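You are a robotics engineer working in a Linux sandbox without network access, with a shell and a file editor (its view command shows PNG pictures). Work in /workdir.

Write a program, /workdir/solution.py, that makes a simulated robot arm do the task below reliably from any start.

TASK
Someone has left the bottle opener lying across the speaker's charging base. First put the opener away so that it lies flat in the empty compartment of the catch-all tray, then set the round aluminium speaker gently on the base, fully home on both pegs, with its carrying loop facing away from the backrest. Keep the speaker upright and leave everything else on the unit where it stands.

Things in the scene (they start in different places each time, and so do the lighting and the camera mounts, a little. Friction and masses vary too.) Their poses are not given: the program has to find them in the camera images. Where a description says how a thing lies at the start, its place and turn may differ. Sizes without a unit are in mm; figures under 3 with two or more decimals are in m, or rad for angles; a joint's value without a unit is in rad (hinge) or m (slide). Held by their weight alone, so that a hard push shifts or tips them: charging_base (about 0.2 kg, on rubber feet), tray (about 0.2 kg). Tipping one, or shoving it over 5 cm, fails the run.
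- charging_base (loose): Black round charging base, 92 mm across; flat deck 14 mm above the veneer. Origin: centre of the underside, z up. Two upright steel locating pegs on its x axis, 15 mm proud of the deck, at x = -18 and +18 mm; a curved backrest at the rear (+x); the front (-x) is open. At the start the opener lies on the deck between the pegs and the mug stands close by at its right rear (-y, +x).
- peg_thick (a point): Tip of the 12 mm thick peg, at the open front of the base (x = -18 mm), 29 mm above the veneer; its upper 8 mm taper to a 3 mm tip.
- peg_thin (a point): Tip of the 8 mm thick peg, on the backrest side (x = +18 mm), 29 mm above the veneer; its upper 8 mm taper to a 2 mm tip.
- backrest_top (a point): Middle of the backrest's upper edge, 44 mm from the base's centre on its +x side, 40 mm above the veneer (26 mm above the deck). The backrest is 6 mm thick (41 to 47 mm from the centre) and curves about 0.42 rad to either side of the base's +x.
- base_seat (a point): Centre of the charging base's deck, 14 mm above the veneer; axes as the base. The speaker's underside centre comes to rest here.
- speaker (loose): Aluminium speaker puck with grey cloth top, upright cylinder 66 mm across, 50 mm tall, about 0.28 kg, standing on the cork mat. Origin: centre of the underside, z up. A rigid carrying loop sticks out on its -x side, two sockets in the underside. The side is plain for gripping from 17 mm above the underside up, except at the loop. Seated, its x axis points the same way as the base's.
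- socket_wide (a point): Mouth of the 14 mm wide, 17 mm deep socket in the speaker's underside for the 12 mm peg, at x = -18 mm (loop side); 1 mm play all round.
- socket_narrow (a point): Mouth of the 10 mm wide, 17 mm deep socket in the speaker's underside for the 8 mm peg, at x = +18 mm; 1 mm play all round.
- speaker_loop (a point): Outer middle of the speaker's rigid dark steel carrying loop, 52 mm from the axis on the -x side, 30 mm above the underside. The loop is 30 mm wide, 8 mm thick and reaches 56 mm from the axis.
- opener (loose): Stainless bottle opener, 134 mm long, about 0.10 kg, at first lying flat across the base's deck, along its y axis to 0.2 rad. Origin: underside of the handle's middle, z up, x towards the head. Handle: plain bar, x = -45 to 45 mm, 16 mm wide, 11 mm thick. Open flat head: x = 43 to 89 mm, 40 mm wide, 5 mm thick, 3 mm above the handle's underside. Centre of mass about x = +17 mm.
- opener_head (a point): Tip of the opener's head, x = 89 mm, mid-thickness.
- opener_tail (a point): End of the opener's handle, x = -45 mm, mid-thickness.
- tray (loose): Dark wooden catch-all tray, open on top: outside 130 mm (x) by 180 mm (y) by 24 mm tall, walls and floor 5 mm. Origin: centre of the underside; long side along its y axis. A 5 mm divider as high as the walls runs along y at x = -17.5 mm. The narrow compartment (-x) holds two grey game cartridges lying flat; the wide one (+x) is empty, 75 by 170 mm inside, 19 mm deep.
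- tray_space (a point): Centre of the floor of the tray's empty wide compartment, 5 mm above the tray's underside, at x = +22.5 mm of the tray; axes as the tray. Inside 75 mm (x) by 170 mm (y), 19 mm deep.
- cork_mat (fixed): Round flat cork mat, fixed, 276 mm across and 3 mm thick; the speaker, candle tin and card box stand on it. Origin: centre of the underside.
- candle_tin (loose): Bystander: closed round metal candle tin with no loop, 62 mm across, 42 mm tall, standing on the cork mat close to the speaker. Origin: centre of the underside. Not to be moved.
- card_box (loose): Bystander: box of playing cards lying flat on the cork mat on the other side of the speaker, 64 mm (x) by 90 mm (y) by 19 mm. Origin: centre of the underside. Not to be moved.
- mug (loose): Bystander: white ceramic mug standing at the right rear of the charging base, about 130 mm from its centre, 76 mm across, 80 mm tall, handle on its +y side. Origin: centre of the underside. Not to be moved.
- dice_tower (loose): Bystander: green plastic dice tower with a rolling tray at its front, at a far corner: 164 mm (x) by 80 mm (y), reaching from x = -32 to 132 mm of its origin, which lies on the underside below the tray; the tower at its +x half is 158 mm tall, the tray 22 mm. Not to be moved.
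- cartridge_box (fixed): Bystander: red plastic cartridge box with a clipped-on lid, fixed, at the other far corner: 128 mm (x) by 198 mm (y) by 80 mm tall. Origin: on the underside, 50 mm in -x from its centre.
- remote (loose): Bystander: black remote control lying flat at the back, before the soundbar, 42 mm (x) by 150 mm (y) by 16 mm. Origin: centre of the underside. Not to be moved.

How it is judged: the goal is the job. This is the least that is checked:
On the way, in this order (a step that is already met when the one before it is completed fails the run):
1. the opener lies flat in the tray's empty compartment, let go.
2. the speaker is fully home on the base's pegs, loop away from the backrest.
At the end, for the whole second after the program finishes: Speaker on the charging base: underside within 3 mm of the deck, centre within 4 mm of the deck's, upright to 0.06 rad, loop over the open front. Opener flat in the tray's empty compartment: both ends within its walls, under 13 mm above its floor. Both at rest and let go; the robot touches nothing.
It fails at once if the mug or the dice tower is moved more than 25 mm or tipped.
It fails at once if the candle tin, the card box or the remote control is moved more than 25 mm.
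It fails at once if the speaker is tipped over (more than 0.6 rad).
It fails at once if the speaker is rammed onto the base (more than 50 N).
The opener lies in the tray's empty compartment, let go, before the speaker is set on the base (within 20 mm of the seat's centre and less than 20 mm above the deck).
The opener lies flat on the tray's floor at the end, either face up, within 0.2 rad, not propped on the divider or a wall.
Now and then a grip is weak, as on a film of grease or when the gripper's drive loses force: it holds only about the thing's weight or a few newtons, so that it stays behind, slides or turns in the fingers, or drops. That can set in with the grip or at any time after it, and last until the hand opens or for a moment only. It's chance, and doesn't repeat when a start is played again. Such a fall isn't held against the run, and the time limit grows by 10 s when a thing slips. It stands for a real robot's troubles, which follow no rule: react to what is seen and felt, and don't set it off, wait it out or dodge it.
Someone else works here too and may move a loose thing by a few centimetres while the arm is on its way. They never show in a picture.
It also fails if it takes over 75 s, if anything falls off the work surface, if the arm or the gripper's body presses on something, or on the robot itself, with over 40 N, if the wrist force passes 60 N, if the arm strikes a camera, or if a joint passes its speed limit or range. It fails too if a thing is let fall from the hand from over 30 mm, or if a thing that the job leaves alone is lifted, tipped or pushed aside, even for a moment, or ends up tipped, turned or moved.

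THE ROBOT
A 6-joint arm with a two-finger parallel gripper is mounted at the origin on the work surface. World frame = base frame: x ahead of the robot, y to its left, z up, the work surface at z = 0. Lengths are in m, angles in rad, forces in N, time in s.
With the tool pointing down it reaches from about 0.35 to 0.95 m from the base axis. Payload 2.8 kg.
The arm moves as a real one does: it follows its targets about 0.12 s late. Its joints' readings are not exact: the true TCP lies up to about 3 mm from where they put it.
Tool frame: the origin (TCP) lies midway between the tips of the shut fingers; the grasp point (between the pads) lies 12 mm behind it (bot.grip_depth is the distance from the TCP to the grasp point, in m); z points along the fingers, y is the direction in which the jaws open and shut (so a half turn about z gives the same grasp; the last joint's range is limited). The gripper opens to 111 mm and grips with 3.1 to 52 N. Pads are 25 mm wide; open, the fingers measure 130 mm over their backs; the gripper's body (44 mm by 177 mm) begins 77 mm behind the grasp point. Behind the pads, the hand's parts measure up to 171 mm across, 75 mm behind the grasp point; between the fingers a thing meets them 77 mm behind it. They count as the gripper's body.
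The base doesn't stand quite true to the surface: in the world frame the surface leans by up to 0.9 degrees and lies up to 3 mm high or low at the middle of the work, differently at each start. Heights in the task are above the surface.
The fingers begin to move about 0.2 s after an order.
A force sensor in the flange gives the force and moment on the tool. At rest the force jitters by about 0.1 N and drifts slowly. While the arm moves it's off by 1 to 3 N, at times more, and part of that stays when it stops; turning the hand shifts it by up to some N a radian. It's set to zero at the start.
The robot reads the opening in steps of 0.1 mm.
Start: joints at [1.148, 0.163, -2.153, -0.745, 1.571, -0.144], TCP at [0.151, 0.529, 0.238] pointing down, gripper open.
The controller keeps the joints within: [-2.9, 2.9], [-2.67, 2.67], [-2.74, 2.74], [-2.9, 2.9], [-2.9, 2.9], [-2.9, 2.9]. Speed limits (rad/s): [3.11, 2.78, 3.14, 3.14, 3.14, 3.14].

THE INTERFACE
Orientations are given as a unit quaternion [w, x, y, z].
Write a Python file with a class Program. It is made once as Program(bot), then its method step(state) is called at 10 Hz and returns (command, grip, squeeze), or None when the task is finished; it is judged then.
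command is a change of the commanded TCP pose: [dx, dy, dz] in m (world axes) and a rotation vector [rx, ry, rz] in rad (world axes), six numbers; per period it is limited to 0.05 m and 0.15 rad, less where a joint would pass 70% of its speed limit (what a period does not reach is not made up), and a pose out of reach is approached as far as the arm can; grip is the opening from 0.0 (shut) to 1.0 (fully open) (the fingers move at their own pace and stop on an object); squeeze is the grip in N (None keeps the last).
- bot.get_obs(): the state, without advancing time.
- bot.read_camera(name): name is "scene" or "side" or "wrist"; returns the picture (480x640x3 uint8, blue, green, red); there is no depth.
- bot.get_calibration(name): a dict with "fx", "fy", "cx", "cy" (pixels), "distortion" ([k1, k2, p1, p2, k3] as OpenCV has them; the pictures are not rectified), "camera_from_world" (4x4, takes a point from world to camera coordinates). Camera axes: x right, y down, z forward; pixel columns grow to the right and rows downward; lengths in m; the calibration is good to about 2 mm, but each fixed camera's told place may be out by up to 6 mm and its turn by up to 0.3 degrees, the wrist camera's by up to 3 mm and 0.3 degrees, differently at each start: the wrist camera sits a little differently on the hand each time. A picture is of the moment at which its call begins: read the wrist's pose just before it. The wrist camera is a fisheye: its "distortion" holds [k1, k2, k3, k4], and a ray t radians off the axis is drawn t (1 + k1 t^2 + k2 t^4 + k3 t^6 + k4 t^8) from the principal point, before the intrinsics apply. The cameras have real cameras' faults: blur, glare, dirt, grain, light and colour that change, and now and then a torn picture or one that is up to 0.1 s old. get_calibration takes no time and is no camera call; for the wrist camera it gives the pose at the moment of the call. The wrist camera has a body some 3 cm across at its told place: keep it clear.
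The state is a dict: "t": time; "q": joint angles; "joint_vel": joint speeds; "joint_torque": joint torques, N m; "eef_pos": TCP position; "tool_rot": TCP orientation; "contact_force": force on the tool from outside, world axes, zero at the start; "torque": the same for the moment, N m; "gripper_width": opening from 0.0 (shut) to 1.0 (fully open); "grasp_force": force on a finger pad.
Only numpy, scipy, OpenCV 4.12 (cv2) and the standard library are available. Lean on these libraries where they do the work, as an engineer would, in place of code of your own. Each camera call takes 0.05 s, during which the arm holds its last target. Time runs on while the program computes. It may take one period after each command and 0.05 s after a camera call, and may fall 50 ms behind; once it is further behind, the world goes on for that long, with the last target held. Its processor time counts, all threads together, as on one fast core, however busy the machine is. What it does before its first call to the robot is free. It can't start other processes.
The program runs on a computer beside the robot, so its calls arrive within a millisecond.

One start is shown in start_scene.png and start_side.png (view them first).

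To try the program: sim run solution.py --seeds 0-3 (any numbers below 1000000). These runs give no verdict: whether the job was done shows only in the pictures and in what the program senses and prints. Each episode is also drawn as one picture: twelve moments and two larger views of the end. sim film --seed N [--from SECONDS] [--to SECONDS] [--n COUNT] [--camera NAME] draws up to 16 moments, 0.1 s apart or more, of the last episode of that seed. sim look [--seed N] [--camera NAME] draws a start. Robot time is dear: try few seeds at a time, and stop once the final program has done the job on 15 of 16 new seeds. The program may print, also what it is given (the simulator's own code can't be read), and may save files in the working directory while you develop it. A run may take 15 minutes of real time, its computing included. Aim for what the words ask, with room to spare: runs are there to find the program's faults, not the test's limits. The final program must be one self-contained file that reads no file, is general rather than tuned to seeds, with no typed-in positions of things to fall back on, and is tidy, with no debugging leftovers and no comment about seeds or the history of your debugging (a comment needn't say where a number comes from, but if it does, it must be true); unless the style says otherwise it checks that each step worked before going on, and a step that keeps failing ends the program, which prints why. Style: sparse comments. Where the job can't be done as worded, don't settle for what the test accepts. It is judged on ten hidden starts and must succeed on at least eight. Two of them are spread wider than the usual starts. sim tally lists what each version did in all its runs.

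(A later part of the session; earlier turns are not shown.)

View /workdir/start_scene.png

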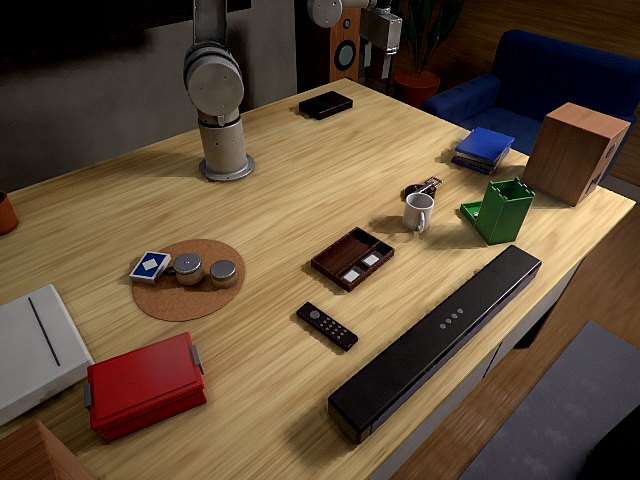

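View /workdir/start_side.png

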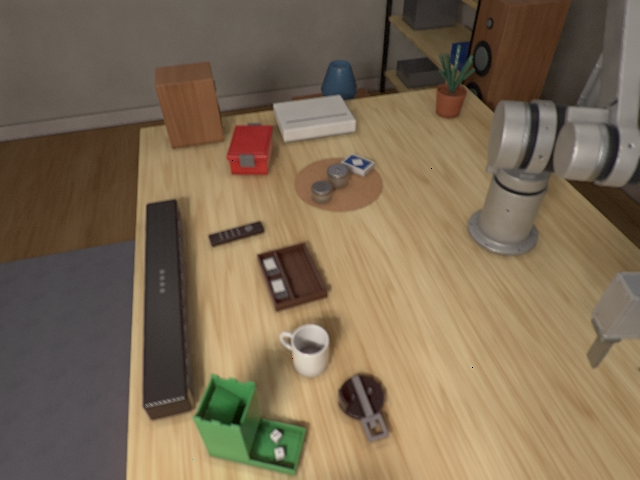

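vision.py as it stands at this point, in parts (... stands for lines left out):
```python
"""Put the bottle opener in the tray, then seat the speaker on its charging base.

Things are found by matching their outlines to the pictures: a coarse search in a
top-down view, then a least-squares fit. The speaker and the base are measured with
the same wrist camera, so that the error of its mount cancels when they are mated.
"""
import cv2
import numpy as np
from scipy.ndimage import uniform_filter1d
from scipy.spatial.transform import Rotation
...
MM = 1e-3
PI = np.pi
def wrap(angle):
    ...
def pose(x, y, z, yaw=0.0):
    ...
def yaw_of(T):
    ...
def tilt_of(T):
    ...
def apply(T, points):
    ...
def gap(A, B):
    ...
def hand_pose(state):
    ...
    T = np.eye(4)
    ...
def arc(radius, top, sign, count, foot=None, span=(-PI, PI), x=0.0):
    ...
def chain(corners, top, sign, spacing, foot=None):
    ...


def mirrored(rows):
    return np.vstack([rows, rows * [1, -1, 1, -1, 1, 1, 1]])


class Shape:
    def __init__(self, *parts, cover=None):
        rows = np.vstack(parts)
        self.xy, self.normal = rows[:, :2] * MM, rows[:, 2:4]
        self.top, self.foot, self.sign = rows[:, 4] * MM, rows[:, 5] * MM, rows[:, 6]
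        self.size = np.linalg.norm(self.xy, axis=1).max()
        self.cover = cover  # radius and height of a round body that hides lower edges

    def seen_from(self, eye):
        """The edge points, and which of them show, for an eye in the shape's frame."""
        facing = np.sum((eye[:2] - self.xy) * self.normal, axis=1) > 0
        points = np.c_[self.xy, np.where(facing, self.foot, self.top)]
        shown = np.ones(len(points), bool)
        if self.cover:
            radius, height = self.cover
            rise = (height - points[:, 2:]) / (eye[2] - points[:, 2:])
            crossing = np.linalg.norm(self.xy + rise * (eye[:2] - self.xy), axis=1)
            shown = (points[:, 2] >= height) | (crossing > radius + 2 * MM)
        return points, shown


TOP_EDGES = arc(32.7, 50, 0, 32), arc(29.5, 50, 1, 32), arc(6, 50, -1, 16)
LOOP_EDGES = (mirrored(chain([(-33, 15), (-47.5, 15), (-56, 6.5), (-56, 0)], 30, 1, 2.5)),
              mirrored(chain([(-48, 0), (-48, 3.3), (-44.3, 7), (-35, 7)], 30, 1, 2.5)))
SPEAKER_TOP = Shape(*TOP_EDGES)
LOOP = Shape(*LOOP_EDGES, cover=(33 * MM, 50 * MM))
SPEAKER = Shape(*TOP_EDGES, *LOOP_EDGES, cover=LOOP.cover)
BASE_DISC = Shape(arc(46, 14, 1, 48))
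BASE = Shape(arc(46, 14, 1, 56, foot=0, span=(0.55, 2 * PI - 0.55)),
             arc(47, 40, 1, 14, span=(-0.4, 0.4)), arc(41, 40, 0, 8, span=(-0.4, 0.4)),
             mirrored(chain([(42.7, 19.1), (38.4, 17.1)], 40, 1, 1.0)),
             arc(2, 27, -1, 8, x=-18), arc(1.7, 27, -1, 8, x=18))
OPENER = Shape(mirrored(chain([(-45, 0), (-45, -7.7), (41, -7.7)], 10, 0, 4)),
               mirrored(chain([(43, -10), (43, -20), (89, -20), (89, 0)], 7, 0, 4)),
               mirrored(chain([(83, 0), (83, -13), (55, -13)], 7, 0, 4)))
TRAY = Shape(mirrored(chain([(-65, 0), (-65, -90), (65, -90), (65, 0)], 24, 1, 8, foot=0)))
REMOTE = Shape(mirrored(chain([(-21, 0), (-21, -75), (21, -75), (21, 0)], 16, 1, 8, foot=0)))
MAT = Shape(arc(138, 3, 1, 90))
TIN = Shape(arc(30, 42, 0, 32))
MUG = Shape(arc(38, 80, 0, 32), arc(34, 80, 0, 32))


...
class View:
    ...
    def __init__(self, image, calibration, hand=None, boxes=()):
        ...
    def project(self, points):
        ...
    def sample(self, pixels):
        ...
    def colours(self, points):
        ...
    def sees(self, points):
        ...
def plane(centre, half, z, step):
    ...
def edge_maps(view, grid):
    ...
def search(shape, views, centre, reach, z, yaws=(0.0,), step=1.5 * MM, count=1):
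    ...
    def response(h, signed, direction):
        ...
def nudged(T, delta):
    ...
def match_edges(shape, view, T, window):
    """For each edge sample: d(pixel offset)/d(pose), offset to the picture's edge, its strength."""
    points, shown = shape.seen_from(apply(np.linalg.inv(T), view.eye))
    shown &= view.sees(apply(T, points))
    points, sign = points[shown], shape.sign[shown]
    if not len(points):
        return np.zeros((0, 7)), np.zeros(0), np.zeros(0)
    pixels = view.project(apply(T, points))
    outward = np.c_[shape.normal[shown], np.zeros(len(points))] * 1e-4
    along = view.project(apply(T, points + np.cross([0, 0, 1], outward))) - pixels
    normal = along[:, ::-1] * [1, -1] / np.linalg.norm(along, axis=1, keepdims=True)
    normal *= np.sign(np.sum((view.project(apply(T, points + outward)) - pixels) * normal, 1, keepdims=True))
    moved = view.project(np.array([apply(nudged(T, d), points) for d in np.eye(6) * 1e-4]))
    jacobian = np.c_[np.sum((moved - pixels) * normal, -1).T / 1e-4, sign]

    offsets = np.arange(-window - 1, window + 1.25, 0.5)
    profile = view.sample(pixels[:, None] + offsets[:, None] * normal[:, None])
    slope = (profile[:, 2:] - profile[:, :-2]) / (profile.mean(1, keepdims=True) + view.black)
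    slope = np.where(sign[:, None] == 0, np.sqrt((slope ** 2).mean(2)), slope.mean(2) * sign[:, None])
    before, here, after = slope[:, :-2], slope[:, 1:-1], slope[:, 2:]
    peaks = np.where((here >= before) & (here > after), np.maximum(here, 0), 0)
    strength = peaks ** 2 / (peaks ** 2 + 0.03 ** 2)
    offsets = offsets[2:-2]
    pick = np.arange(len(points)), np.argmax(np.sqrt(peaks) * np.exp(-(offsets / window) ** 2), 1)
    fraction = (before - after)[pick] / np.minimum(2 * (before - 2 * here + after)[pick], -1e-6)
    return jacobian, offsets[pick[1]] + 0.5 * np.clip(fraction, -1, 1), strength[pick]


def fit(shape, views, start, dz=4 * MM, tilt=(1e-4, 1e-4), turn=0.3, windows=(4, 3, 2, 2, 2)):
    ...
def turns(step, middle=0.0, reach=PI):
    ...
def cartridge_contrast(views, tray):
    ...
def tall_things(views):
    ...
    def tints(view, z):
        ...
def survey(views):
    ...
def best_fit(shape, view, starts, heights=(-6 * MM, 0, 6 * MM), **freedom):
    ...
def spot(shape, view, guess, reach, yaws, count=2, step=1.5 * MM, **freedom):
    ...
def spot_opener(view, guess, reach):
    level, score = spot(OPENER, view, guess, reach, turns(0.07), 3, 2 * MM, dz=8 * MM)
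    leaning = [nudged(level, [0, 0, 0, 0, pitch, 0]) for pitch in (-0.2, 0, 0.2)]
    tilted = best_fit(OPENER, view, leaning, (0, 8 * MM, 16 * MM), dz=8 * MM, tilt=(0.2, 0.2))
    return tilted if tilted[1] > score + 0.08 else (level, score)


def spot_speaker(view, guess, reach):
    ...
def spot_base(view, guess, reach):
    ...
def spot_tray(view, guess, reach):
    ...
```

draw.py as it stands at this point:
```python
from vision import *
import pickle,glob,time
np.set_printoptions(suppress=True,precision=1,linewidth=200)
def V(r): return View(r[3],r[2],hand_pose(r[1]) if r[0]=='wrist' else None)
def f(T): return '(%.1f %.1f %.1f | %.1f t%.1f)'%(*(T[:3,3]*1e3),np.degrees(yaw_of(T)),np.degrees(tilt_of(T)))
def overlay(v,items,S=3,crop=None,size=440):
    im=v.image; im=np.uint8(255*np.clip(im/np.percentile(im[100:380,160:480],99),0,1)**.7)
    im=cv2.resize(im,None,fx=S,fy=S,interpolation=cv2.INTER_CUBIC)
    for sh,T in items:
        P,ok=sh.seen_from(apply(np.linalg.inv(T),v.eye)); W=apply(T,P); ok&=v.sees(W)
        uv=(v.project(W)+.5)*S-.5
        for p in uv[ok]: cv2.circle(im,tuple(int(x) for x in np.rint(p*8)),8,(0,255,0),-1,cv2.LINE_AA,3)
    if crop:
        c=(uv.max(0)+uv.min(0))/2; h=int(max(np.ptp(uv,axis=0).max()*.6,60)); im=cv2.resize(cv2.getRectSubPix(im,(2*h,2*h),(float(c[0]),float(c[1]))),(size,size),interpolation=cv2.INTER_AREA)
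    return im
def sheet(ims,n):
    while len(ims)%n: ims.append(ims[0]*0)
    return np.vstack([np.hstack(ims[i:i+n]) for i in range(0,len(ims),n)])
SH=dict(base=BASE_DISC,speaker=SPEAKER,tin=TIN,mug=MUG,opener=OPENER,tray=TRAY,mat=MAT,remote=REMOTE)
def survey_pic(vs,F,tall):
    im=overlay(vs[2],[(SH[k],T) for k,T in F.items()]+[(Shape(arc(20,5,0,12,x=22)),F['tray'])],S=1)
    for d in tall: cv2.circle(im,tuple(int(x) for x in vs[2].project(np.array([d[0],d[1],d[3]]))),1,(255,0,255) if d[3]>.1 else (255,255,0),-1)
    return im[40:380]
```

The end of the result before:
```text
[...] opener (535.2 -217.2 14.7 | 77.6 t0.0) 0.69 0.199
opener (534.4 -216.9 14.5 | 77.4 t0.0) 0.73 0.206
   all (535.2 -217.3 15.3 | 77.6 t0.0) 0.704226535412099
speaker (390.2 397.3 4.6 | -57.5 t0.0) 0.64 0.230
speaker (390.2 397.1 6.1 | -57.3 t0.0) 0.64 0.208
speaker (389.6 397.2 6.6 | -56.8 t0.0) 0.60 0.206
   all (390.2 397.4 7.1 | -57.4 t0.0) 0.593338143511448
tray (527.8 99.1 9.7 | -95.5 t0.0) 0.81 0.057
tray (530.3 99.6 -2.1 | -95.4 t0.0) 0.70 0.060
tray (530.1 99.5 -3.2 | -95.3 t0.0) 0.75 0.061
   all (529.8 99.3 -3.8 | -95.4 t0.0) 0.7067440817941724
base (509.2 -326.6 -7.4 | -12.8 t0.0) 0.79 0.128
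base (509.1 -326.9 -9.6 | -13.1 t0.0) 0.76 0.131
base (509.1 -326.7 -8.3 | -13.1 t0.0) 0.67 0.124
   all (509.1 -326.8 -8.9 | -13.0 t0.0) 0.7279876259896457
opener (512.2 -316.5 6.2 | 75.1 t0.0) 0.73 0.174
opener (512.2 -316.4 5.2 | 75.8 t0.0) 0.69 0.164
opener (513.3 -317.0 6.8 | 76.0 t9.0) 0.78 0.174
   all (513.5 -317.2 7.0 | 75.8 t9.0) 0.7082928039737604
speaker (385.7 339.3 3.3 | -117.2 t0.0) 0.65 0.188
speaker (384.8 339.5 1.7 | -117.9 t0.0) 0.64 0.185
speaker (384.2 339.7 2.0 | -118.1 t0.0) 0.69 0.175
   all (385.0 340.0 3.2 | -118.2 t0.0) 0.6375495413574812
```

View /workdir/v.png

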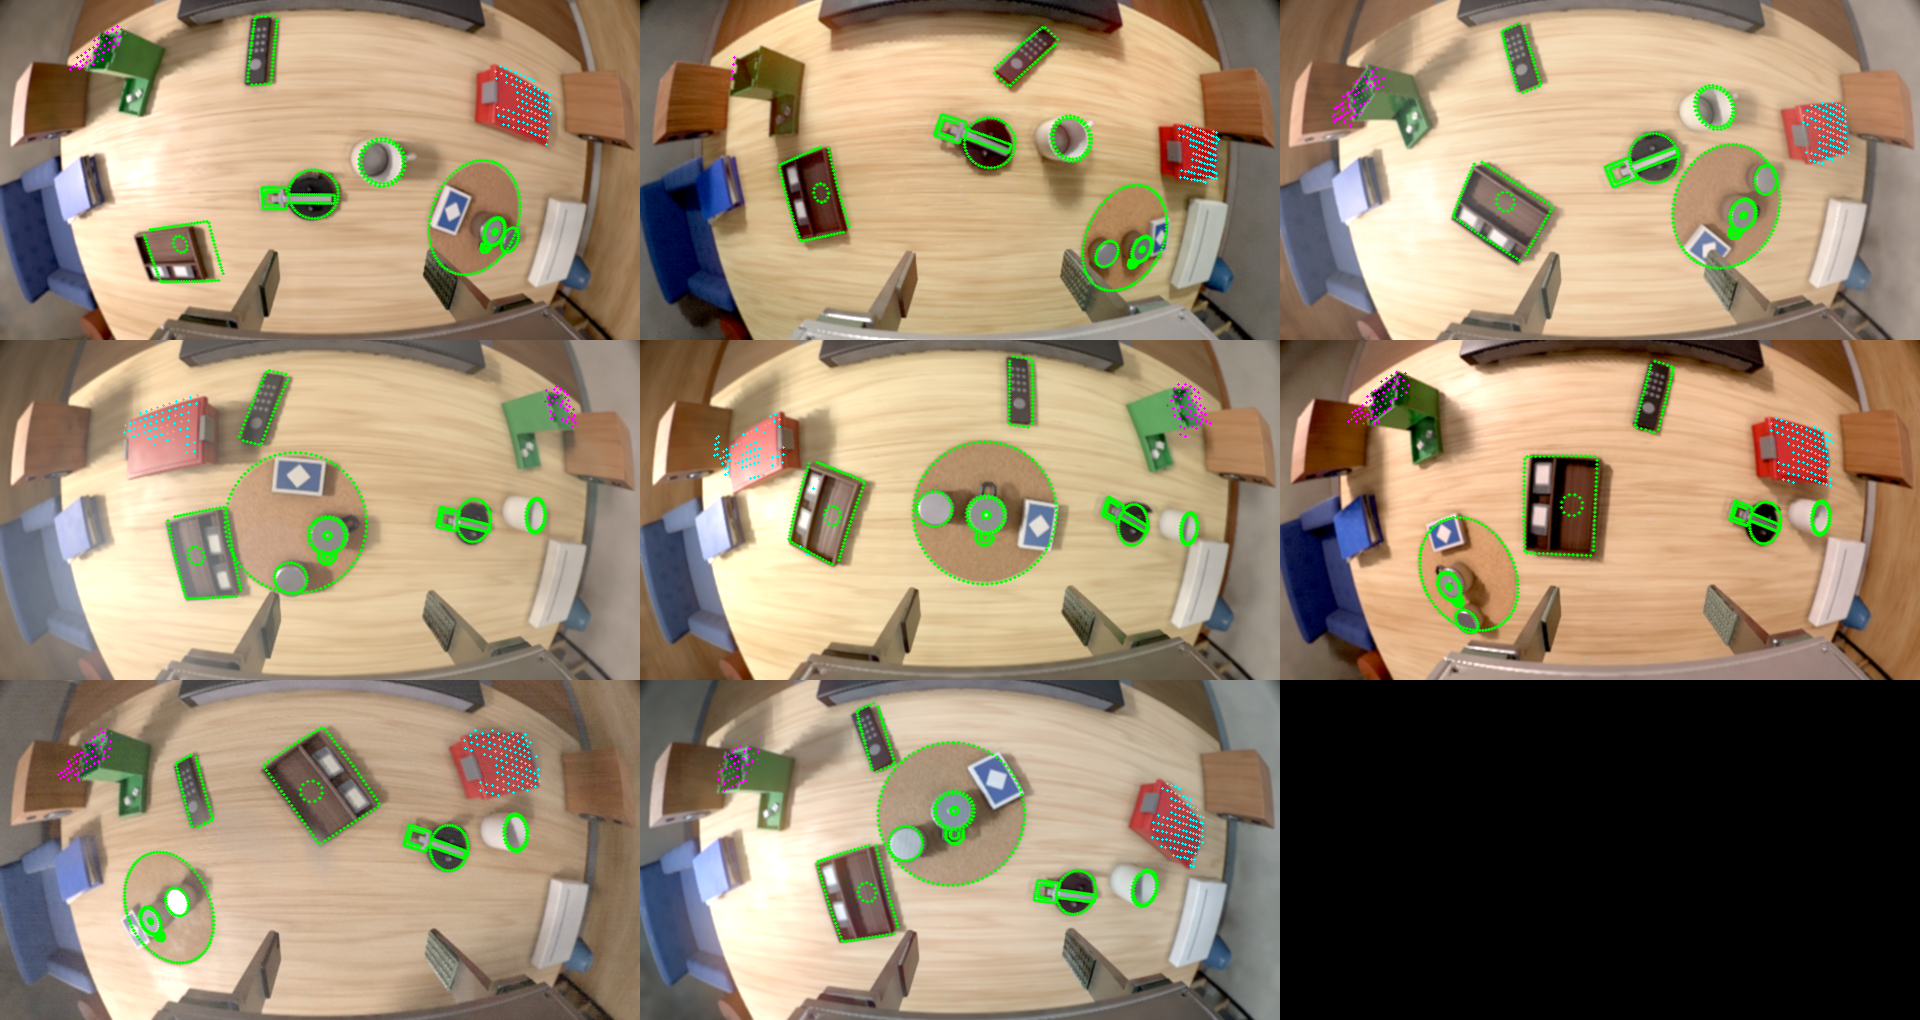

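```bash
cd /workdir; python3 - <<'E'
s=open('vision.py').read()
s=s.replace("def __init__(self, *parts, cover=None):","def __init__(self, *parts, contrast=0.03, cover=None):")
s=s.replace("        self.cover = cover ","        self.contrast = contrast  # an edge this strong counts half\n        self.cover = cover ")
s=s.replace("(peaks ** 2 + 0.03 ** 2)","(peaks ** 2 + shape.contrast ** 2)")
s=s.replace("24, 1, 8, foot=0)))","24, 1, 8, foot=0)), contrast=0.1)")
s=s.replace("tilt=(0.2, 0.2))","tilt=(0.02, 0.2))")
open('vision.py','w').write(s)
E
cat > control.py <<'E'


# ---------------------------------------------------------------- the arm's ways

PERIOD, CAMERA_TIME = 0.1, 0.05
OPEN = 111 * MM
CAMERA = np.array([84, 23]) * MM  # the wrist camera's place in the hand frame
NEAREST = 0.35
WRIST_RANGE = 2.7
MARGIN = 22 * MM


def heading(x, y):
    """The hand's yaw at which the last joint is in the middle of its range."""
    return np.arctan2(y, x) - np.arcsin(0.08 / np.hypot(x, y))


def wrist_turn(x, y, yaw):
    return wrap(yaw - heading(x, y))


def as_goal(T):
    return np.r_[T[:3, 3], yaw_of(T)]


def clearances(xy, discs):
    return np.linalg.norm(xy[..., None, :] - discs[:, :2], axis=-1) - discs[:, 2]


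def plan(start, goal, discs, radius, lowest, hang, shy):
    """Waypoints (radius, bearing, z, wrist turn) round or over the discs.

    What moves is `radius` wide and reaches `hang` below the fingertips. `shy` weighs
    passing above a thing against a longer way.
    """
    a, b = (np.array([np.hypot(x, y), np.arctan2(y, x), z, wrist_turn(x, y, yaw)]) for x, y, z, yaw in (start, goal))
    s = np.linspace(0, 1, 30)
    line = a + s[:, None] * (b - a)
    bends = np.linspace(-1, 1, 13) * min(0.18, 0.5 * np.linalg.norm((goal - start)[:2]))
    radii = np.array([line[:, 0] + p * np.sin(PI * s) + q * np.sin(2 * PI * s) for p in bends for q in bends[3:-3]])
    radii = np.clip(radii, min(a[0], b[0], NEAREST), max(a[0], b[0], 0.7))
    xy = radii[..., None] * np.c_[np.cos(line[:, 1]), np.sin(line[:, 1])]
    below = np.max((clearances(xy, discs) < radius) * discs[:, 3], axis=-1)
    steps = np.linalg.norm(np.diff(xy, axis=1), axis=-1)
    k = np.argmin(np.sum(steps * (1 + shy * below[:, 1:]), axis=1))
    needed = np.maximum(np.maximum(below[k] + MARGIN, lowest) + hang, np.minimum(line[:, 2], goal[2]))
    way = np.r_[0, np.cumsum(steps[k])]
    line[:, 0] = radii[k]
    line[:, 2] = np.max(needed - 0.4 * np.maximum(np.abs(way[:, None] - way) - 0.03, 0), axis=1)
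    line[:, 2] = np.maximum(line[:, 2], start[2] - 0.6 * way)
    return np.vstack([a, line, b])


def timed(waypoints, speed, period):
    """Hand poses (x, y, z, yaw), one per period, that pass smoothly through the waypoints."""
    r, bearing, z, turn = np.diff(waypoints, axis=0).T
    level = np.hypot(r, bearing * waypoints[1:, 0])
    spans = np.max([level / speed, np.abs(z) / (0.5 * speed), np.abs(turn) / 1.6, np.abs(turn + bearing) / 0.12 * period], 0)
    clock = np.r_[0, np.cumsum(spans + 1e-6)]
    ticks = np.arange(-0.3, clock[-1] + 0.3, 0.01)
    dense = np.array([np.interp(ticks, clock, column) for column in waypoints.T])
    dense = uniform_filter1d(dense, 35, mode="nearest")
    picks = np.searchsorted(ticks, np.arange(period - 0.175, clock[-1] + 0.175, period))
    r, bearing, z, turn = np.c_[dense[:, picks], waypoints[-1]]
    x, y = r * np.cos(bearing), r * np.sin(bearing)
    return np.c_[x, y, z, turn + heading(x, y)]


class Setback(Exception):
    """A step did not work and may be tried again."""


class Load:
    """The thing in the hand: its pose in the hand frame, and how it looked when gripped."""

    def __init__(self, name, in_hand, width):
        self.name, self.gripped, self.width = name, in_hand, width
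        self.shape = {"opener": OPENER, "speaker": SPEAKER_TOP}[name]
        self.in_hand = self.tracked = self.looked = in_hand
        self.score = 0.0

    def measure(self, view, start):
        T, score = fit(self.shape, [view], view.hand @ start, tilt=(0.01, 0.1), turn=0.01, windows=(4, 2, 2))
        return np.linalg.inv(view.hand) @ T, score

    def remember(self, view):
        self.looked, self.score = self.measure(view, self.gripped)
        self.tracked = self.looked

    def slip(self):
        """How far it has slid and turned in the fingers."""
        moved = self.tracked @ np.linalg.inv(self.looked)
        return np.linalg.norm(moved[:3, 3]), tilt_of(moved)

    def track(self, view, widely=False):
        """Follow it in the picture; False if it can't be made out."""
        starts = [self.tracked, self.looked]
        if widely:
            pitches, slides = ((np.arange(-1.5, 1.55, 0.1), [0]) if self.name == "opener"
                               else ((-0.3, -0.15, 0, 0.15, 0.3), np.arange(0, 25, 4) * MM))
            starts += [nudged(np.eye(4), [0, 0, -dz, 0, p, 0]) @ self.looked for p in pitches for dz in slides]
        T, score = max((self.measure(view, start) for start in starts), key=lambda f: f[1])
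        if score < 0.6 * self.score:
            return False
        self.tracked = T
        slid, turned = self.slip()
        settled = slid < 2.5 * MM and turned < 0.06
        self.in_hand = self.gripped if settled else T @ np.linalg.inv(self.looked) @ self.gripped
        return True

    def ends(self):
        return apply(self.in_hand, [(-0.045, 0, 0), (0.089, 0, 0)] if self.name == "opener" else [(0, 0, 0)])

    def hang(self):
        if self.name == "opener" and self.slip()[1] > 0.15:
            return np.linalg.norm(self.ends(), axis=1).max()
        return -self.ends()[:, 2].min()

    def box(self):
        if self.name == "opener":
            return (-0.075, -0.024, -self.hang()), (0.075, 0.024, 0.014)
        return (-0.035, -0.035, -self.hang()), (0.035, 0.035, 0.052 - self.hang())


class Arm:
    """Motion, grip and sight. The generators yield one robot command per period."""

    def __init__(self, bot):
        self.bot = bot
        self.state = bot.get_obs()
        self.target = as_goal(hand_pose(self.state))
        self.opening, self.squeeze = OPEN, 20.0
        self.load = None

    @property
    def hand(self):
        return hand_pose(self.state)

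    @property
    def width(self):
        return self.state["gripper_width"] * OPEN

    @property
    def force(self):
        return np.array(self.state["contact_force"])

    def send(self, target=None, trim=(0, 0, 0, 0, 0, 0)):
        """Move the target; `trim` is the share of the arm's standing error to be made up, by axis."""
        target = self.target if target is None else np.array(target)
        error = np.r_[self.target[:3] - self.hand[:3, 3],
                      Rotation.from_matrix((pose(*self.target) @ np.linalg.inv(self.hand))[:3, :3]).as_rotvec()]
        change = np.r_[target[:3] - self.target[:3], 0, 0, wrap(target[3] - self.target[3])]
        self.target = target
        yield change + error * trim, self.opening / OPEN, self.squeeze

    def settle(self):
        for i in range(8):
            yield from self.send()
            if i and np.abs(self.state["joint_vel"]).max() < 0.02:
                break

    def glide(self, goal, speed=0.2):
        """A short straight move."""
        start, change = self.target, np.r_[goal[:3] - self.target[:3], wrap(goal[3] - self.target[3])]
        count = int(np.ceil(1.5 * max(np.linalg.norm(change[:3]) / speed, abs(change[3]) / 1.2) / PERIOD)) + 1
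        for s in np.arange(1, count + 1) / count:
            yield from self.send(start + change * s * s * (3 - 2 * s))

    def rise(self, dz, speed=0.15):
        yield from self.glide(self.target + [0, 0, dz, 0], speed)

    def true_up(self):
        yield from self.send(trim=[0.8] * 6)
        yield from self.settle()

    def lower(self, z, slow_from, fast=0.06, slow=0.012, limit=4.0, give=0.0):
        """Go down to z and stop at a contact; True if there was one. `give` (m/N) yields sideways."""
        rest = [self.force]
        while self.target[2] > z + 1e-6:
            push = self.force - np.median(rest[-6:], axis=0)
            quick = self.target[2] > slow_from + 1e-6
            if push[2] > limit + 2 * quick:
                yield from self.send(np.r_[self.target[:2], self.hand[2, 3], self.target[3]])
                return True
            if self.hand[2, 3] > slow_from - 2 * MM:
                rest.append(self.force)
            down = max(self.target[2] - fast * PERIOD, slow_from) if quick else max(self.target[2] - slow * PERIOD, z)
            aside = give * np.sign(push[:2]) * np.clip(np.abs(push[:2]) - 1.5, 0, 4)
            yield from self.send(np.r_[self.target[:2] + aside, down, self.target[3]], trim=[0.2, 0.2, 0, 0, 0, 0.2])
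        yield from self.send()
        return self.force[2] - np.median(rest[-6:], axis=0)[2] > limit

    def close(self, squeeze):
        self.opening, self.squeeze = 0.0, squeeze
        for i in range(20):
            before = self.width
            yield from self.send()
            if i >= 3 and abs(self.width - before) < 0.3 * MM:
                break

    def open(self, opening):
        self.opening, self.load = opening, None
        for _ in range(15):
            if abs(self.width - opening) < 2 * MM:
                break
            yield from self.send()

    def fixed_view(self, name):
        return View(self.picture(name, 3), self.bot.get_calibration(name))

    def picture(self, name, frames):
        """The median of three frames is rid of a torn or stale one."""
        if frames == 1:
            return self.bot.read_camera(name)
        a, b, c = (self.bot.read_camera(name) for _ in range(3))
        return np.maximum(np.minimum(a, b), np.minimum(np.maximum(a, b), c))

    def view(self, frames=3, past_load=False):
        image = self.picture("wrist", frames)
        self.state = self.bot.get_obs()
        inner, outer = self.width / 2 - 2 * MM, self.width / 2 + 13 * MM
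        boxes = [((-0.025, -0.09, 0.087), (0.025, 0.09, 0.13)),
                 ((-0.016, inner, -0.003), (0.016, outer, 0.09)), ((-0.016, -outer, -0.003), (0.016, -inner, 0.09))]
        if past_load:
            boxes.append(self.load.box())
        return View(image, self.bot.get_calibration("wrist"), self.hand, boxes)


# ---------------------------------------------------------------- the job

DECK, PEG_HEIGHT, TRAY_FLOOR = 14 * MM, 15 * MM, 5 * MM
SPOTTERS = {"opener": spot_opener, "speaker": spot_speaker, "base": spot_base, "tray": spot_tray}
GOOD_FIT = 0.42
# Discs that cover each thing: x, y, radius, height in mm.
FOOTPRINTS = {"base": [(0, 0, 47, 40)], "mug": [(0, 0, 62, 82)], "tin": [(0, 0, 32, 43)],
              "speaker": [(0, 0, 34, 51), (-42, 0, 16, 35)], "mat": [(0, 0, 145, 23)],
              "tray": [(x, y, 42, 24) for x in (-32, 32) for y in (-60, 0, 60)],
              "remote": [(0, y, 32, 17) for y in (-50, 0, 50)]}


def finger_outline(opening):
    """Points round both fingertips, in the hand frame."""
    return np.array([(x * MM, side * (opening / 2 + y * MM), 0)
                     for x in (-12.5, -6, 0, 6, 12.5) for y in (0, 5, 10) for side in (-1, 1)])


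class Program:
    def __init__(self, bot):
        self.arm = Arm(bot)
        self.things, self.tall = {}, []
        self.script = self.run()

    def step(self, state):
        self.arm.state = state
        return next(self.script, None)

    def run(self):
        yield from self.look_around()
        for job, attempt in (("put the opener away", self.stow_opener), ("seat the speaker", self.seat_speaker)):
            for _ in range(5):
                try:
                    yield from attempt()
                    break
                except Setback as setback:
                    print(f"{self.arm.state['t']:.1f} s: {setback}")
                    yield from self.back_off()
            else:
                print(f"Giving up: five tries to {job} failed.")
                return
        print("Done: the opener is in the tray and the speaker is on its base.")

    # -- finding things

    def look_around(self):
        views = [self.arm.fixed_view("scene"), self.arm.fixed_view("side")]
        yield from self.travel(np.array([0.48, 0.0, 0.3, 0.0]))
        views.append(self.arm.view())
        self.things, self.tall = survey(views), tall_things(views)

    def discs(self, *left_out):
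        rows = [(0, 0, 0.1, 0), *self.tall]
        for name, T in self.things.items():
            if name not in left_out:
                rows += [(*apply(T, (x * MM, y * MM, 0))[:2], r * MM, max(T[2, 3], 0) + h * MM)
                         for x, y, r, h in FOOTPRINTS.get(name, ())]
        return np.array(rows)

    def above(self, xy, z, yaw):
        """The hand's goal that puts the wrist camera above a point."""
        at = xy - pose(0, 0, 0, yaw)[:2, :2] @ CAMERA
        at *= max(1, NEAREST / np.linalg.norm(at))
        turn = np.clip(wrist_turn(*at, yaw), -WRIST_RANGE - 0.1, WRIST_RANGE + 0.1)
        return np.r_[at, z, heading(*at) + turn]

    def sight(self, name, view, reach):
        T, score = SPOTTERS[name](view, self.things[name], reach)
        if score < GOOD_FIT:
            return False
        self.things[name] = T
        return True

    def find(self, name, centre, yaw_for, reach=0.07):
        """Look at a thing from straight above its `centre`, with the hand at yaw_for()."""
        for _ in range(4):
            xy, yaw = apply(self.things[name], centre)[:2], yaw_for()
            yield from self.travel(self.above(xy, 0.105, yaw))
            view = self.arm.view()
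            if not self.sight(name, view, reach):
                yield from self.search_widely(name)
            elif np.linalg.norm(apply(self.things[name], centre)[:2] - xy) < 0.04 and abs(wrap(yaw_for() - yaw)) < 0.3:
                return view
            reach = 0.05
        raise Setback(f"the {name} can't be made out")

    def search_widely(self, name):
        xy = self.things[name][:2, 3]
        yield from self.travel(self.above(xy, 0.2, heading(*xy)))
        self.things[name] = pose(*xy, 5 * MM, yaw_of(self.things[name]))
        self.sight(name, self.arm.view(), 0.2)

    def confirm(self, name, shape, views, **freedom):
        """Refine a thing's pose over views whose last is fresh; it must not have moved since the first."""
        before = self.things[name]
        now, score = fit(shape, views[-1:], before, dz=2 * MM, turn=0.02)
        if score < 0.35 or gap(now, before) > 4 * MM:
            return False
        self.things[name] = fit(shape, views, before, windows=(3, 2, 2), **freedom)[0]
        return True

    # -- moving and carrying

    def travel(self, goal):
        arm, discs = self.arm, self.discs()
        tallest = discs[clearances(goal[:2], discs) < 0.075, 3].max(initial=0)
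        goal = np.r_[goal[:2], max(goal[2], tallest + MARGIN), goal[3]]
        for target in timed(plan(arm.target, goal, discs, 0.08, 0.07, 0, 2), 0.45, PERIOD):
            yield from arm.send(target)
        yield from arm.settle()

    def holding(self):
        return self.arm.width > self.arm.load.width - 4 * MM

    def check_load(self):
        """Look closely at the load, with the arm at rest."""
        load = self.arm.load
        if self.holding():
            view = self.arm.view()
            if load.track(view) and load.slip()[1] < 0.06 or load.track(view, widely=True):
                slid, turned = load.slip()
                if load.name == "speaker" and (slid > 9 * MM or turned > 0.07):
                    raise Setback("the speaker is slipping in the fingers")
                return
        raise Setback(f"the {load.name} has slipped from the grip")

    def carry(self, goal, watch=True):
        """Take the load to a goal, low and round things, and stop if it shifts in the fingers."""
        arm, load = self.arm, self.arm.load
        radius = 0.085 if load.name == "opener" else 0.072
        for _ in range(6):
            hang, doubts = load.hang(), 0
            discs = self.discs(load.name)
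            tallest = discs[clearances(goal[:2], discs) < radius - 0.03, 3].max(initial=0)
            end = np.r_[goal[:2], max(goal[2], tallest + hang + 5 * MM), goal[3]]
            for target in timed(plan(arm.target, end, discs, radius, 0.04, hang, 40), 0.3, PERIOD + watch * CAMERA_TIME):
                yield from arm.send(target)
                if self.holding():
                    self.things[load.name] = pose(*as_goal(arm.hand @ load.in_hand))
                if watch:
                    steady = self.holding() and load.track(arm.view(1)) and load.hang() < hang + 7 * MM
                    doubts = 0 if steady else doubts + 1
                    if doubts == 2:
                        break
            yield from arm.settle()
            if watch:
                self.check_load()
            if doubts < 2:
                return
        raise Setback(f"the {load.name} keeps shifting in the fingers")

    def grip(self, name, squeeze, width):
        """Close on a thing that stands between the fingers, and lift it clear."""
        arm = self.arm
        yield from arm.close(squeeze)
        if abs(arm.width - width) > 4 * MM:
            raise Setback(f"the fingers missed the {name}")
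        view, T = arm.view(), self.things[name]
        shape = OPENER if name == "opener" else SPEAKER_TOP
        T = fit(shape, [view], T, dz=0.3 * MM, turn=0.1 if name == "opener" else 1e-4, windows=(6, 4, 2, 2))[0]
        self.things[name] = T
        arm.load = Load(name, np.linalg.inv(view.hand) @ T, arm.width)
        arm.load.remember(view)
        yield from arm.rise(0.03, 0.1)
        yield from arm.settle()
        self.check_load()

    def set_down(self, level):
        """Lower the load on to a surface at about `level` and let go; returns its height there."""
        arm, load = self.arm, self.arm.load
        end = min(load.ends(), key=lambda p: p[2])
        if load.name == "opener" and load.slip()[1] > 0.15:
            # Stand its low end on the surface, then swing it flat about that end in a light grip.
            flat = apply(load.gripped @ np.linalg.inv(load.in_hand), end)
            length, side = abs(flat[0]), np.sign(flat[0])
            over = pose(*arm.target)
            angle = np.arctan2(-end[2], side * end[0])
            swing = [np.r_[apply(over, (side * length * (1 - np.cos(a)), 0, 0))[:2], level + length * np.sin(a) + 4 * MM,
                           arm.target[3]] for a in np.linspace(angle, 0, 2 + int(angle / 0.08))]
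            yield from arm.glide(np.r_[swing[0][:2], arm.target[2:]])
            arm.squeeze = 4.0
            yield from arm.lower(swing[0][2], swing[0][2])
            for target in swing[1:]:
                yield from arm.send(target)
            yield from arm.settle()
            load.in_hand = load.gripped
        rest = level - load.in_hand[2, 3]
        yield from arm.lower(rest - 10 * MM, rest + 6 * MM)
        self.things[load.name] = pose(*as_goal(arm.hand @ load.in_hand))
        yield from arm.open(load.width + 16 * MM)

    def back_off(self):
        """Free the hand after a setback, setting down on a clear spot whatever it still holds."""
        arm, load = self.arm, self.arm.load
        if load and self.holding():
            home = self.things[load.name] if load.name not in self.lifted_from else self.lifted_from[load.name]
            level = home[2, 3]
            if gap(arm.hand @ load.gripped, home) > 8 * MM or level > 0.025:
                spots = plane(arm.target[:2], (20, 20), 0, 0.015).reshape(-1, 3)[:, :2]
                free = clearances(spots, self.discs(load.name)).min(1) > 0.08
                free &= (np.linalg.norm(spots, axis=1) > NEAREST + 0.04) & (spots[:, 0] < 0.7) & (np.abs(spots[:, 1]) < 0.45)
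                xy = spots[np.argmin(np.linalg.norm(spots - arm.target[:2], axis=1) + ~free)]
                level = self.things["base"][2, 3]
                yield from self.carry(np.r_[xy, level + load.hang() + 0.02, arm.target[3] + heading(*xy) - heading(*arm.target[:2])],
                                      watch=False)
            if self.holding():
                yield from self.set_down(level)
        if load:
            self.things[load.name] = pose(*self.things[load.name][:2, 3], 5 * MM, yaw_of(self.things[load.name]))
        yield from arm.open(max(arm.opening, arm.width + 14 * MM) if arm.width < 0.09 else OPEN)
        yield from arm.rise(max(0.08 - arm.target[2], 0))

    # -- the opener

    def opener_grasp(self):
        """The hand's pose at the handle: near the centre of mass, with the fingers clear of things."""
        opener = self.things["opener"]
        walls = np.vstack([TRAY.xy * (0.96, 0.97), [(-0.0175, y) for y in np.arange(-0.085, 0.09, 0.008)]])
        posts = [("base", x, y, r) for x, y, r in [(-0.018, 0, 0.006), (0.018, 0, 0.004)]]
        posts += [("base", 0.044 * np.cos(a), 0.044 * np.sin(a), 0.003) for a in np.linspace(-0.42, 0.42, 7)]
        posts += [("tray", x, y, 0.003) for x, y in walls]
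        posts += [("tin", 0, 0, 0.031), ("speaker", 0, 0, 0.033), ("mug", 0, 0, 0.04)]
        discs = np.array([(*apply(self.things[name], (x, y, 0))[:2], r) for name, x, y, r in posts])

        def cost(x):
            fingers = apply(opener @ pose(x, 0, 0), finger_outline(0.024))
            return abs(x - 0.017) - 5 * min(clearances(fingers[:, :2], discs).min(), 4 * MM)

        at = apply(opener, (min(np.arange(-20, 27) * MM, key=cost), 0, 0))
        yaw = min(yaw_of(opener) + np.array([0, PI]), key=lambda a: abs(wrist_turn(*at[:2], a)))
        if abs(wrist_turn(*at[:2], yaw_of(opener))) < WRIST_RANGE - 0.4:
            yaw = yaw_of(opener)
        return np.r_[at, yaw]

    def opener_stowed(self):
        T = np.linalg.inv(self.things["tray"] @ pose(22.5 * MM, 0, TRAY_FLOOR)) @ self.things["opener"]
        corners = apply(T, np.array([(-45, -8, 0), (-45, 8, 0), (89, -20, 0), (89, 20, 0)]) * MM)
        return np.all(np.abs(corners) < np.array([39.5, 87, 11]) * MM) and tilt_of(T) < 0.1

    def stow_opener(self):
        arm, things = self.arm, self.things
        arm.opening = 36 * MM
        views = [(yield from self.find("opener", (0.02, 0, 0), lambda: self.opener_grasp()[3]))]
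        for name, near in (("base", 0.12), ("tray", 0.16)):
            if gap(things["opener"], things[name]) < near:
                self.sight(name, views[0], 0.06)
        if self.opener_stowed():
            return
        yield from arm.glide(self.opener_grasp() + [0, 0, 0.045, 0])
        yield from arm.settle()
        views.append(arm.view())
        if not self.confirm("opener", OPENER, views):
            raise Setback("the opener has moved")
        grasp = self.opener_grasp()
        yield from arm.glide(np.r_[grasp[:2], arm.target[2], grasp[3]])
        touched = yield from arm.lower(grasp[2] - 4 * MM, grasp[2] + 6 * MM)
        if arm.hand[2, 3] > grasp[2] + 8 * MM:
            raise Setback("the fingers met something above the opener's handle")
        yield from arm.send(arm.target + [0, 0, touched * MM, 0])
        self.lifted_from = {"opener": things["opener"]}
        yield from self.grip("opener", 25.0, 16 * MM)

        def over_tray(z):
            options = [as_goal(things["tray"] @ pose(22.5 * MM, 0, z, turn) @ pose(-22 * MM, 0, 0)
                               @ np.linalg.inv(pose(*as_goal(arm.load.gripped)))) for turn in (-PI / 2, PI / 2)]
            now = wrist_turn(*arm.target[[0, 1, 3]])
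            return min(options, key=lambda g: abs(wrist_turn(*g[[0, 1, 3]]) - now)
                       + 10 * (abs(wrist_turn(*g[[0, 1, 3]])) > WRIST_RANGE))

        yield from self.carry(over_tray(0.055))
        for _ in range(3):
            if not self.sight("tray", arm.view(past_load=True), 0.07):
                raise Setback("the tray can't be made out")
            goal = np.r_[over_tray(0)[:2], arm.target[2], over_tray(0)[3]]
            shift = np.linalg.norm((goal - arm.target)[:2])
            yield from arm.glide(goal)
            if shift < 12 * MM:
                break
            yield from arm.settle()
        yield from self.set_down(things["tray"][2, 3] + TRAY_FLOOR)
        yield from arm.rise(0.03)
        view = yield from self.find("opener", (0.02, 0, 0), lambda: arm.target[3], 0.03)
        if not (self.sight("tray", view, 0.02) and self.opener_stowed()):
            raise Setback("the opener does not lie flat in the compartment")

    # -- the speaker

    def speaker_grasp(self):
        """The hand's pose at the speaker: camera opposite the loop, as far as the tin and the wrist allow."""
        speaker, tin = self.things["speaker"], self.things["tin"]

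        def cost(turn):
            T = speaker @ pose(0, 0, 0, turn)
            room = np.linalg.norm(apply(T, finger_outline(0.082))[:, :2] - tin[:2, 3], axis=1).min() - 0.031
            return abs(turn) - 100 * min(room, 0.012) + 10 * (abs(wrist_turn(*T[:2, 3], yaw_of(T))) > WRIST_RANGE)

        return as_goal(speaker @ pose(0, 0, 24 * MM, min(np.linspace(-0.55, 0.55, 23), key=cost)))

    def speaker_seated(self, view):
        if gap(self.things["speaker"], self.things["base"]) > 0.05 or not self.sight("base", view, 0.03):
            return False
        T = np.linalg.inv(self.things["base"] @ pose(0, 0, DECK)) @ self.things["speaker"]
        return np.linalg.norm(T[:2, 3]) < 3.5 * MM and T[2, 3] < 7 * MM and abs(yaw_of(T)) < 0.2

    def seat_speaker(self):
        arm, things = self.arm, self.things
        arm.opening = 82 * MM
        rough = things["speaker"]

        def yaw_for():
            return heading(*rough[:2, 3]) if things["speaker"] is rough else self.speaker_grasp()[3]

        views = [(yield from self.find("speaker", (0, 0, 0), yaw_for, 0.12))]
        if self.speaker_seated(views[0]):
            return
        if gap(things["tin"], things["speaker"]) < 0.15:
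            cans = search(TIN, views, things["speaker"][:2, 3], 0.14, things["speaker"][2, 3], step=2 * MM, count=4)
            things["tin"] = next((T for T, _ in cans if gap(T, things["speaker"]) > 0.06), things["tin"])
        yield from arm.glide(self.speaker_grasp() + [0, 0, 0.042, 0])
        yield from arm.settle()
        views.append(arm.view())
        if not self.confirm("speaker", SPEAKER, views):
            raise Setback("the speaker has moved")
        grasp = np.r_[things["speaker"][:3, 3] + [0, 0, 24 * MM], arm.target[3]]
        yield from arm.glide(np.r_[grasp[:2], arm.target[2], grasp[3]])
        if (yield from arm.lower(grasp[2], grasp[2], fast=0.05)):
            raise Setback("the fingers met something on the way down to the speaker")
        self.lifted_from = {"speaker": things["speaker"]}
        yield from self.grip("speaker", 40.0, 66 * MM)
        yield from self.mate()
        yield from arm.open(84 * MM)
        yield from arm.rise(0.04)
        view = yield from self.find("speaker", (0, 0, 0), lambda: arm.target[3], 0.02)
        if not self.speaker_seated(view):
            raise Setback("the speaker is not home on the base")

    def mate(self):
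        """Bring the held speaker on to the pegs and down to the deck."""
        arm, things, load = self.arm, self.things, self.arm.load

        def over_base(height):
            return as_goal(things["base"] @ pose(0, 0, DECK + height) @ np.linalg.inv(pose(*as_goal(load.in_hand))))

        hover = 34 * MM
        things["base"] = pose(*things["base"][:3, 3], yaw_of(things["base"]))
        for dx, dy in np.array([(0, 0), (0, 0), (3, 0), (-3, 0), (0, 3), (0, -3)]) * MM:
            xy = things["base"][:2, 3]
            yield from self.carry(self.above(xy, *over_base(hover)[2:]))
            views = [arm.view(past_load=True)]
            if not self.sight("base", views[0], 0.07):
                raise Setback("the base can't be made out")
            if np.linalg.norm(things["base"][:2, 3] - xy) > 0.025:
                continue
            yield from arm.glide(over_base(hover))
            yield from arm.settle()
            views.append(arm.view(past_load=True))
            if not self.confirm("base", BASE, views, turn=0.02):
                continue
            self.check_load()
            yield from arm.glide(over_base(hover) + [dx, dy, 0, 0])
            yield from arm.true_up()
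            seat = over_base(0)[2]
            touched = yield from arm.lower(seat - 8 * MM, seat + PEG_HEIGHT + 3 * MM, slow=0.015, limit=6.0, give=0.15 * MM)
            self.check_load()
            if touched and arm.hand[2, 3] < over_base(4 * MM)[2]:
                things["speaker"] = pose(*as_goal(arm.hand @ load.in_hand))
                return
            yield from arm.rise(seat + hover - arm.target[2], 0.08)
        raise Setback("the speaker does not go on to the pegs")
E
cat > hooks.py <<'E'


# ---- dev hooks
import pickle as _pk, time as _tm, os as _os
def _f(T): return '(%.1f %.1f %.1f | %.1f t%.1f)'%(*(T[:3,3]*1e3),np.degrees(yaw_of(T)),np.degrees(tilt_of(T)))
_L=dict(views=[],steps=[],ev=[]); _P=[None]
def _log(*a):
    s='%.1f '%_P[0].arm.state['t']+' '.join(str(x) for x in a); _L['ev'].append(s)
    if not s.split()[1].startswith('.'): print(s)
_vi=View.__init__
def _vinit(s,im,c,h=None,b=()):
    _vi(s,im,c,h,b); s.id=len(_L['views']); _L['views'].append((im,c,h,b,_P[0].arm.state['t']))
View.__init__=_vinit
_L['fits']=[]
for _n in list(SPOTTERS):
    def _w(v,g,r,_fn=SPOTTERS[_n],_n=_n):
        T,s=_fn(v,g,r); _log('spot',_n,'v%d'%v.id,_f(T),'%.2f'%s); _L['fits'].append((_n,v.id,T,s,g,r)); return T,s
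    SPOTTERS[_n]=_w
_cf=Program.confirm
def _conf(s,n,sh,vs,**k):
    now,sc=fit(sh,vs[-1:],s.things[n],dz=2*MM,turn=.02)
    r=_cf(s,n,sh,vs,**k); _log('confirm',n,'v%d'%vs[-1].id,r,_f(now),'%.2f'%sc,'->',_f(s.things[n])); _L['fits'].append((n,vs[-1].id,s.things[n],sc,None,0)); return r
Program.confirm=_conf
_tr=Load.track
def _track(s,v,widely=False):
    r=_tr(s,v,widely); sc=s.measure(v,s.tracked)[1]; _log('.track' if r and not widely else 'TRACK',s.name,'v%d'%v.id,r,widely,'%.1fmm %.3f'%(s.slip()[0]*1e3,s.slip()[1]),'%.2f/%.2f'%(sc,s.score)); _L['fits'].append(('h'+s.name,v.id,v.hand@s.tracked,sc,None,0)); return r
Load.track=_track
_rm=Load.remember
def _rem(s,v):
    _rm(s,v); _log('grip',s.name,'v%d'%v.id,_f(s.gripped),_f(s.looked),'%.2f w%.1f'%(s.score,s.width*1e3))
Load.remember=_rem
_lo=Arm.lower
def _low(s,z,sf,*a,**k):
    f0=s.force; n=len(_L['steps']); r=yield from _lo(s,z,sf,*a,**k)
    F=np.array([x['contact_force'] for x,_ in _L['steps'][n:]]+[s.force])-f0
    _log('lower',r,'z %.1f (slow from %.1f, end %.1f)'%(s.hand[2,3]*1e3,sf*1e3,z*1e3),'peak',np.round(np.abs(F).max(0),1)); return r
Arm.lower=_low
_st=Program.step
def _step(s,st):
    _P[0]=s; _L['steps'].append((st,s.arm.target.copy()))
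    try: r=_st(s,st)
    except Exception:
        import traceback; traceback.print_exc(); print(traceback.format_exc()); r=None
    if r is None or (st['t']>73.5 and 'saved' not in _L):
        _L['saved']=1; tag='%d_%d'%(_tm.time()%1e6,int(abs(_L['views'][0][1]['camera_from_world'][0][3])*1e5)); print('log',tag); _pk.dump(_L,open('/workdir/data/r%s.pkl'%tag,'wb'))
    return r
Program.step=_step
E
cat > build.sh <<'E'
cat vision.py control.py > solution.py; cat solution.py hooks.py > dev.py
E
sh build.sh; sim run dev.py --seeds 0-1
```

```text
seed 0: stopped at 14.55 s: the force at the wrist passed 60 N (14.55 s, 0.74 s of it while the program computed)
  peaks (forces smoothed over 0.04 s; joint_speed as a share of its limit): {'wrist_N': 61.69, 'joint_speed': 0.49}
  printed:
    5.7 spot opener v3 (548.3 -70.1 14.2 | 115.4 t0.0) 0.62
    5.7 spot base v3 (550.7 -72.9 0.4 | 21.6 t0.0) 0.78
    7.1 confirm opener v4 True (549.0 -71.4 14.5 | 114.8 t0.0) 0.63 -> (548.6 -70.9 16.1 | 115.0 t0.0)
    8.8 lower True z 17.3 (slow from 22.1, end 12.1) peak [10.6  3.3 21.6]
    9.6 grip opener v5 (-20.9 -0.7 -1.4 | -0.2 t0.3) (-21.0 -0.5 0.7 | -0.3 t1.1) 0.67 w15.8
    13.4 spot tray v22 (433.9 229.1 -10.2 | -33.9 t0.0) 0.79
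seed 1: ran (45.01 s, 1.91 s of it while the program computed)
  peaks (forces smoothed over 0.04 s; joint_speed as a share of its limit): {'wrist_N': 32.63, 'joint_speed': 0.5}
  printed:
    5.0 spot opener v3 (570.2 -17.7 8.8 | 68.2 t0.0) 0.75
    5.0 spot base v3 (567.8 -23.3 -1.9 | -17.1 t0.0) 0.74
    6.7 confirm opener v4 True (571.4 -19.8 6.9 | 68.2 t0.0) 0.70 -> (570.5 -18.4 12.6 | 68.2 t0.0)
    8.2 lower True z 14.2 (slow from 18.6, end 8.6) peak [14.6  2.6 30.3]
    9.1 grip opener v5 (-17.5 1.6 -1.9 | 1.1 t0.3) (-17.7 1.6 -1.6 | 1.0 t1.1) 0.64 w16.0
    12.6 spot tray v20 (474.2 346.8 -2.0 | -81.1 t0.0) 0.72
    14.6 lower True z 6.0 (slow from 14.3, end -1.7) peak [ 3.2  1.7 15.5]
    16.8 spot opener v21 (457.6 321.5 0.9 | 8.0 t0.0) 0.63
    16.8 spot tray v21 (477.4 346.9 -3.2 | -81.1 t0.0) 0.68
    19.1 spot speaker v22 (370.6 -381.2 0.2 | 82.5 t0.0) 0.75
    22.0 spot speaker v23 (367.8 -384.9 0.9 | 82.2 t0.0) 0.71
    23.4 confirm speaker v24 True (369.0 -385.4 3.8 | 81.9 t0.0) 0.51 -> (368.7 -385.1 4.0 | 81.6 t0.0)
    24.5 lower False z 36.2 (slow from 28.0, end 28.0) peak [1.1 0.9 0.7]
    25.1 grip speaker v25 (0.9 1.2 -30.9 | -0.6 t1.1) (0.5 1.0 -29.2 | -0.6 t0.2) 0.57 w65.5
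    29.6 spot base v47 (573.2 -22.0 -5.1 | -22.4 t0.0) 0.67
    30.8 confirm base v48 True (571.9 -22.5 -4.4 | -23.2 t0.0) 0.58 -> (572.6 -22.4 -1.8 | -21.7 t0.0)
    33.9 lower False z 44.4 (slow from 64.5, end 38.5) peak [1.6 2.3 3.3]
    36.8 spot base v61 (575.6 -21.6 -5.6 | -21.0 t0.0) 0.68
    38.1 confirm base v62 True (574.7 -22.0 -4.3 | -23.0 t0.0) 0.62 -> (575.2 -21.7 -3.3 | -20.8 t0.0)
    41.0 lower True z 43.8 (slow from 63.0, end 37.0) peak [ 4.4  2.8 18.5]
    43.2 spot speaker v65 (579.3 -21.2 11.6 | -19.7 t0.0) 0.72
    43.2 spot base v65 (578.3 -22.1 0.0 | -19.2 t0.0) 0.64
    Done: the opener is in the tray and the speaker is on its base.
    log 223570_34065
seed 0 drawn, picture: /workdir/pics/film_14_0.png
seed 1 drawn, picture: /workdir/pics/film_14_1.png
2 run
```

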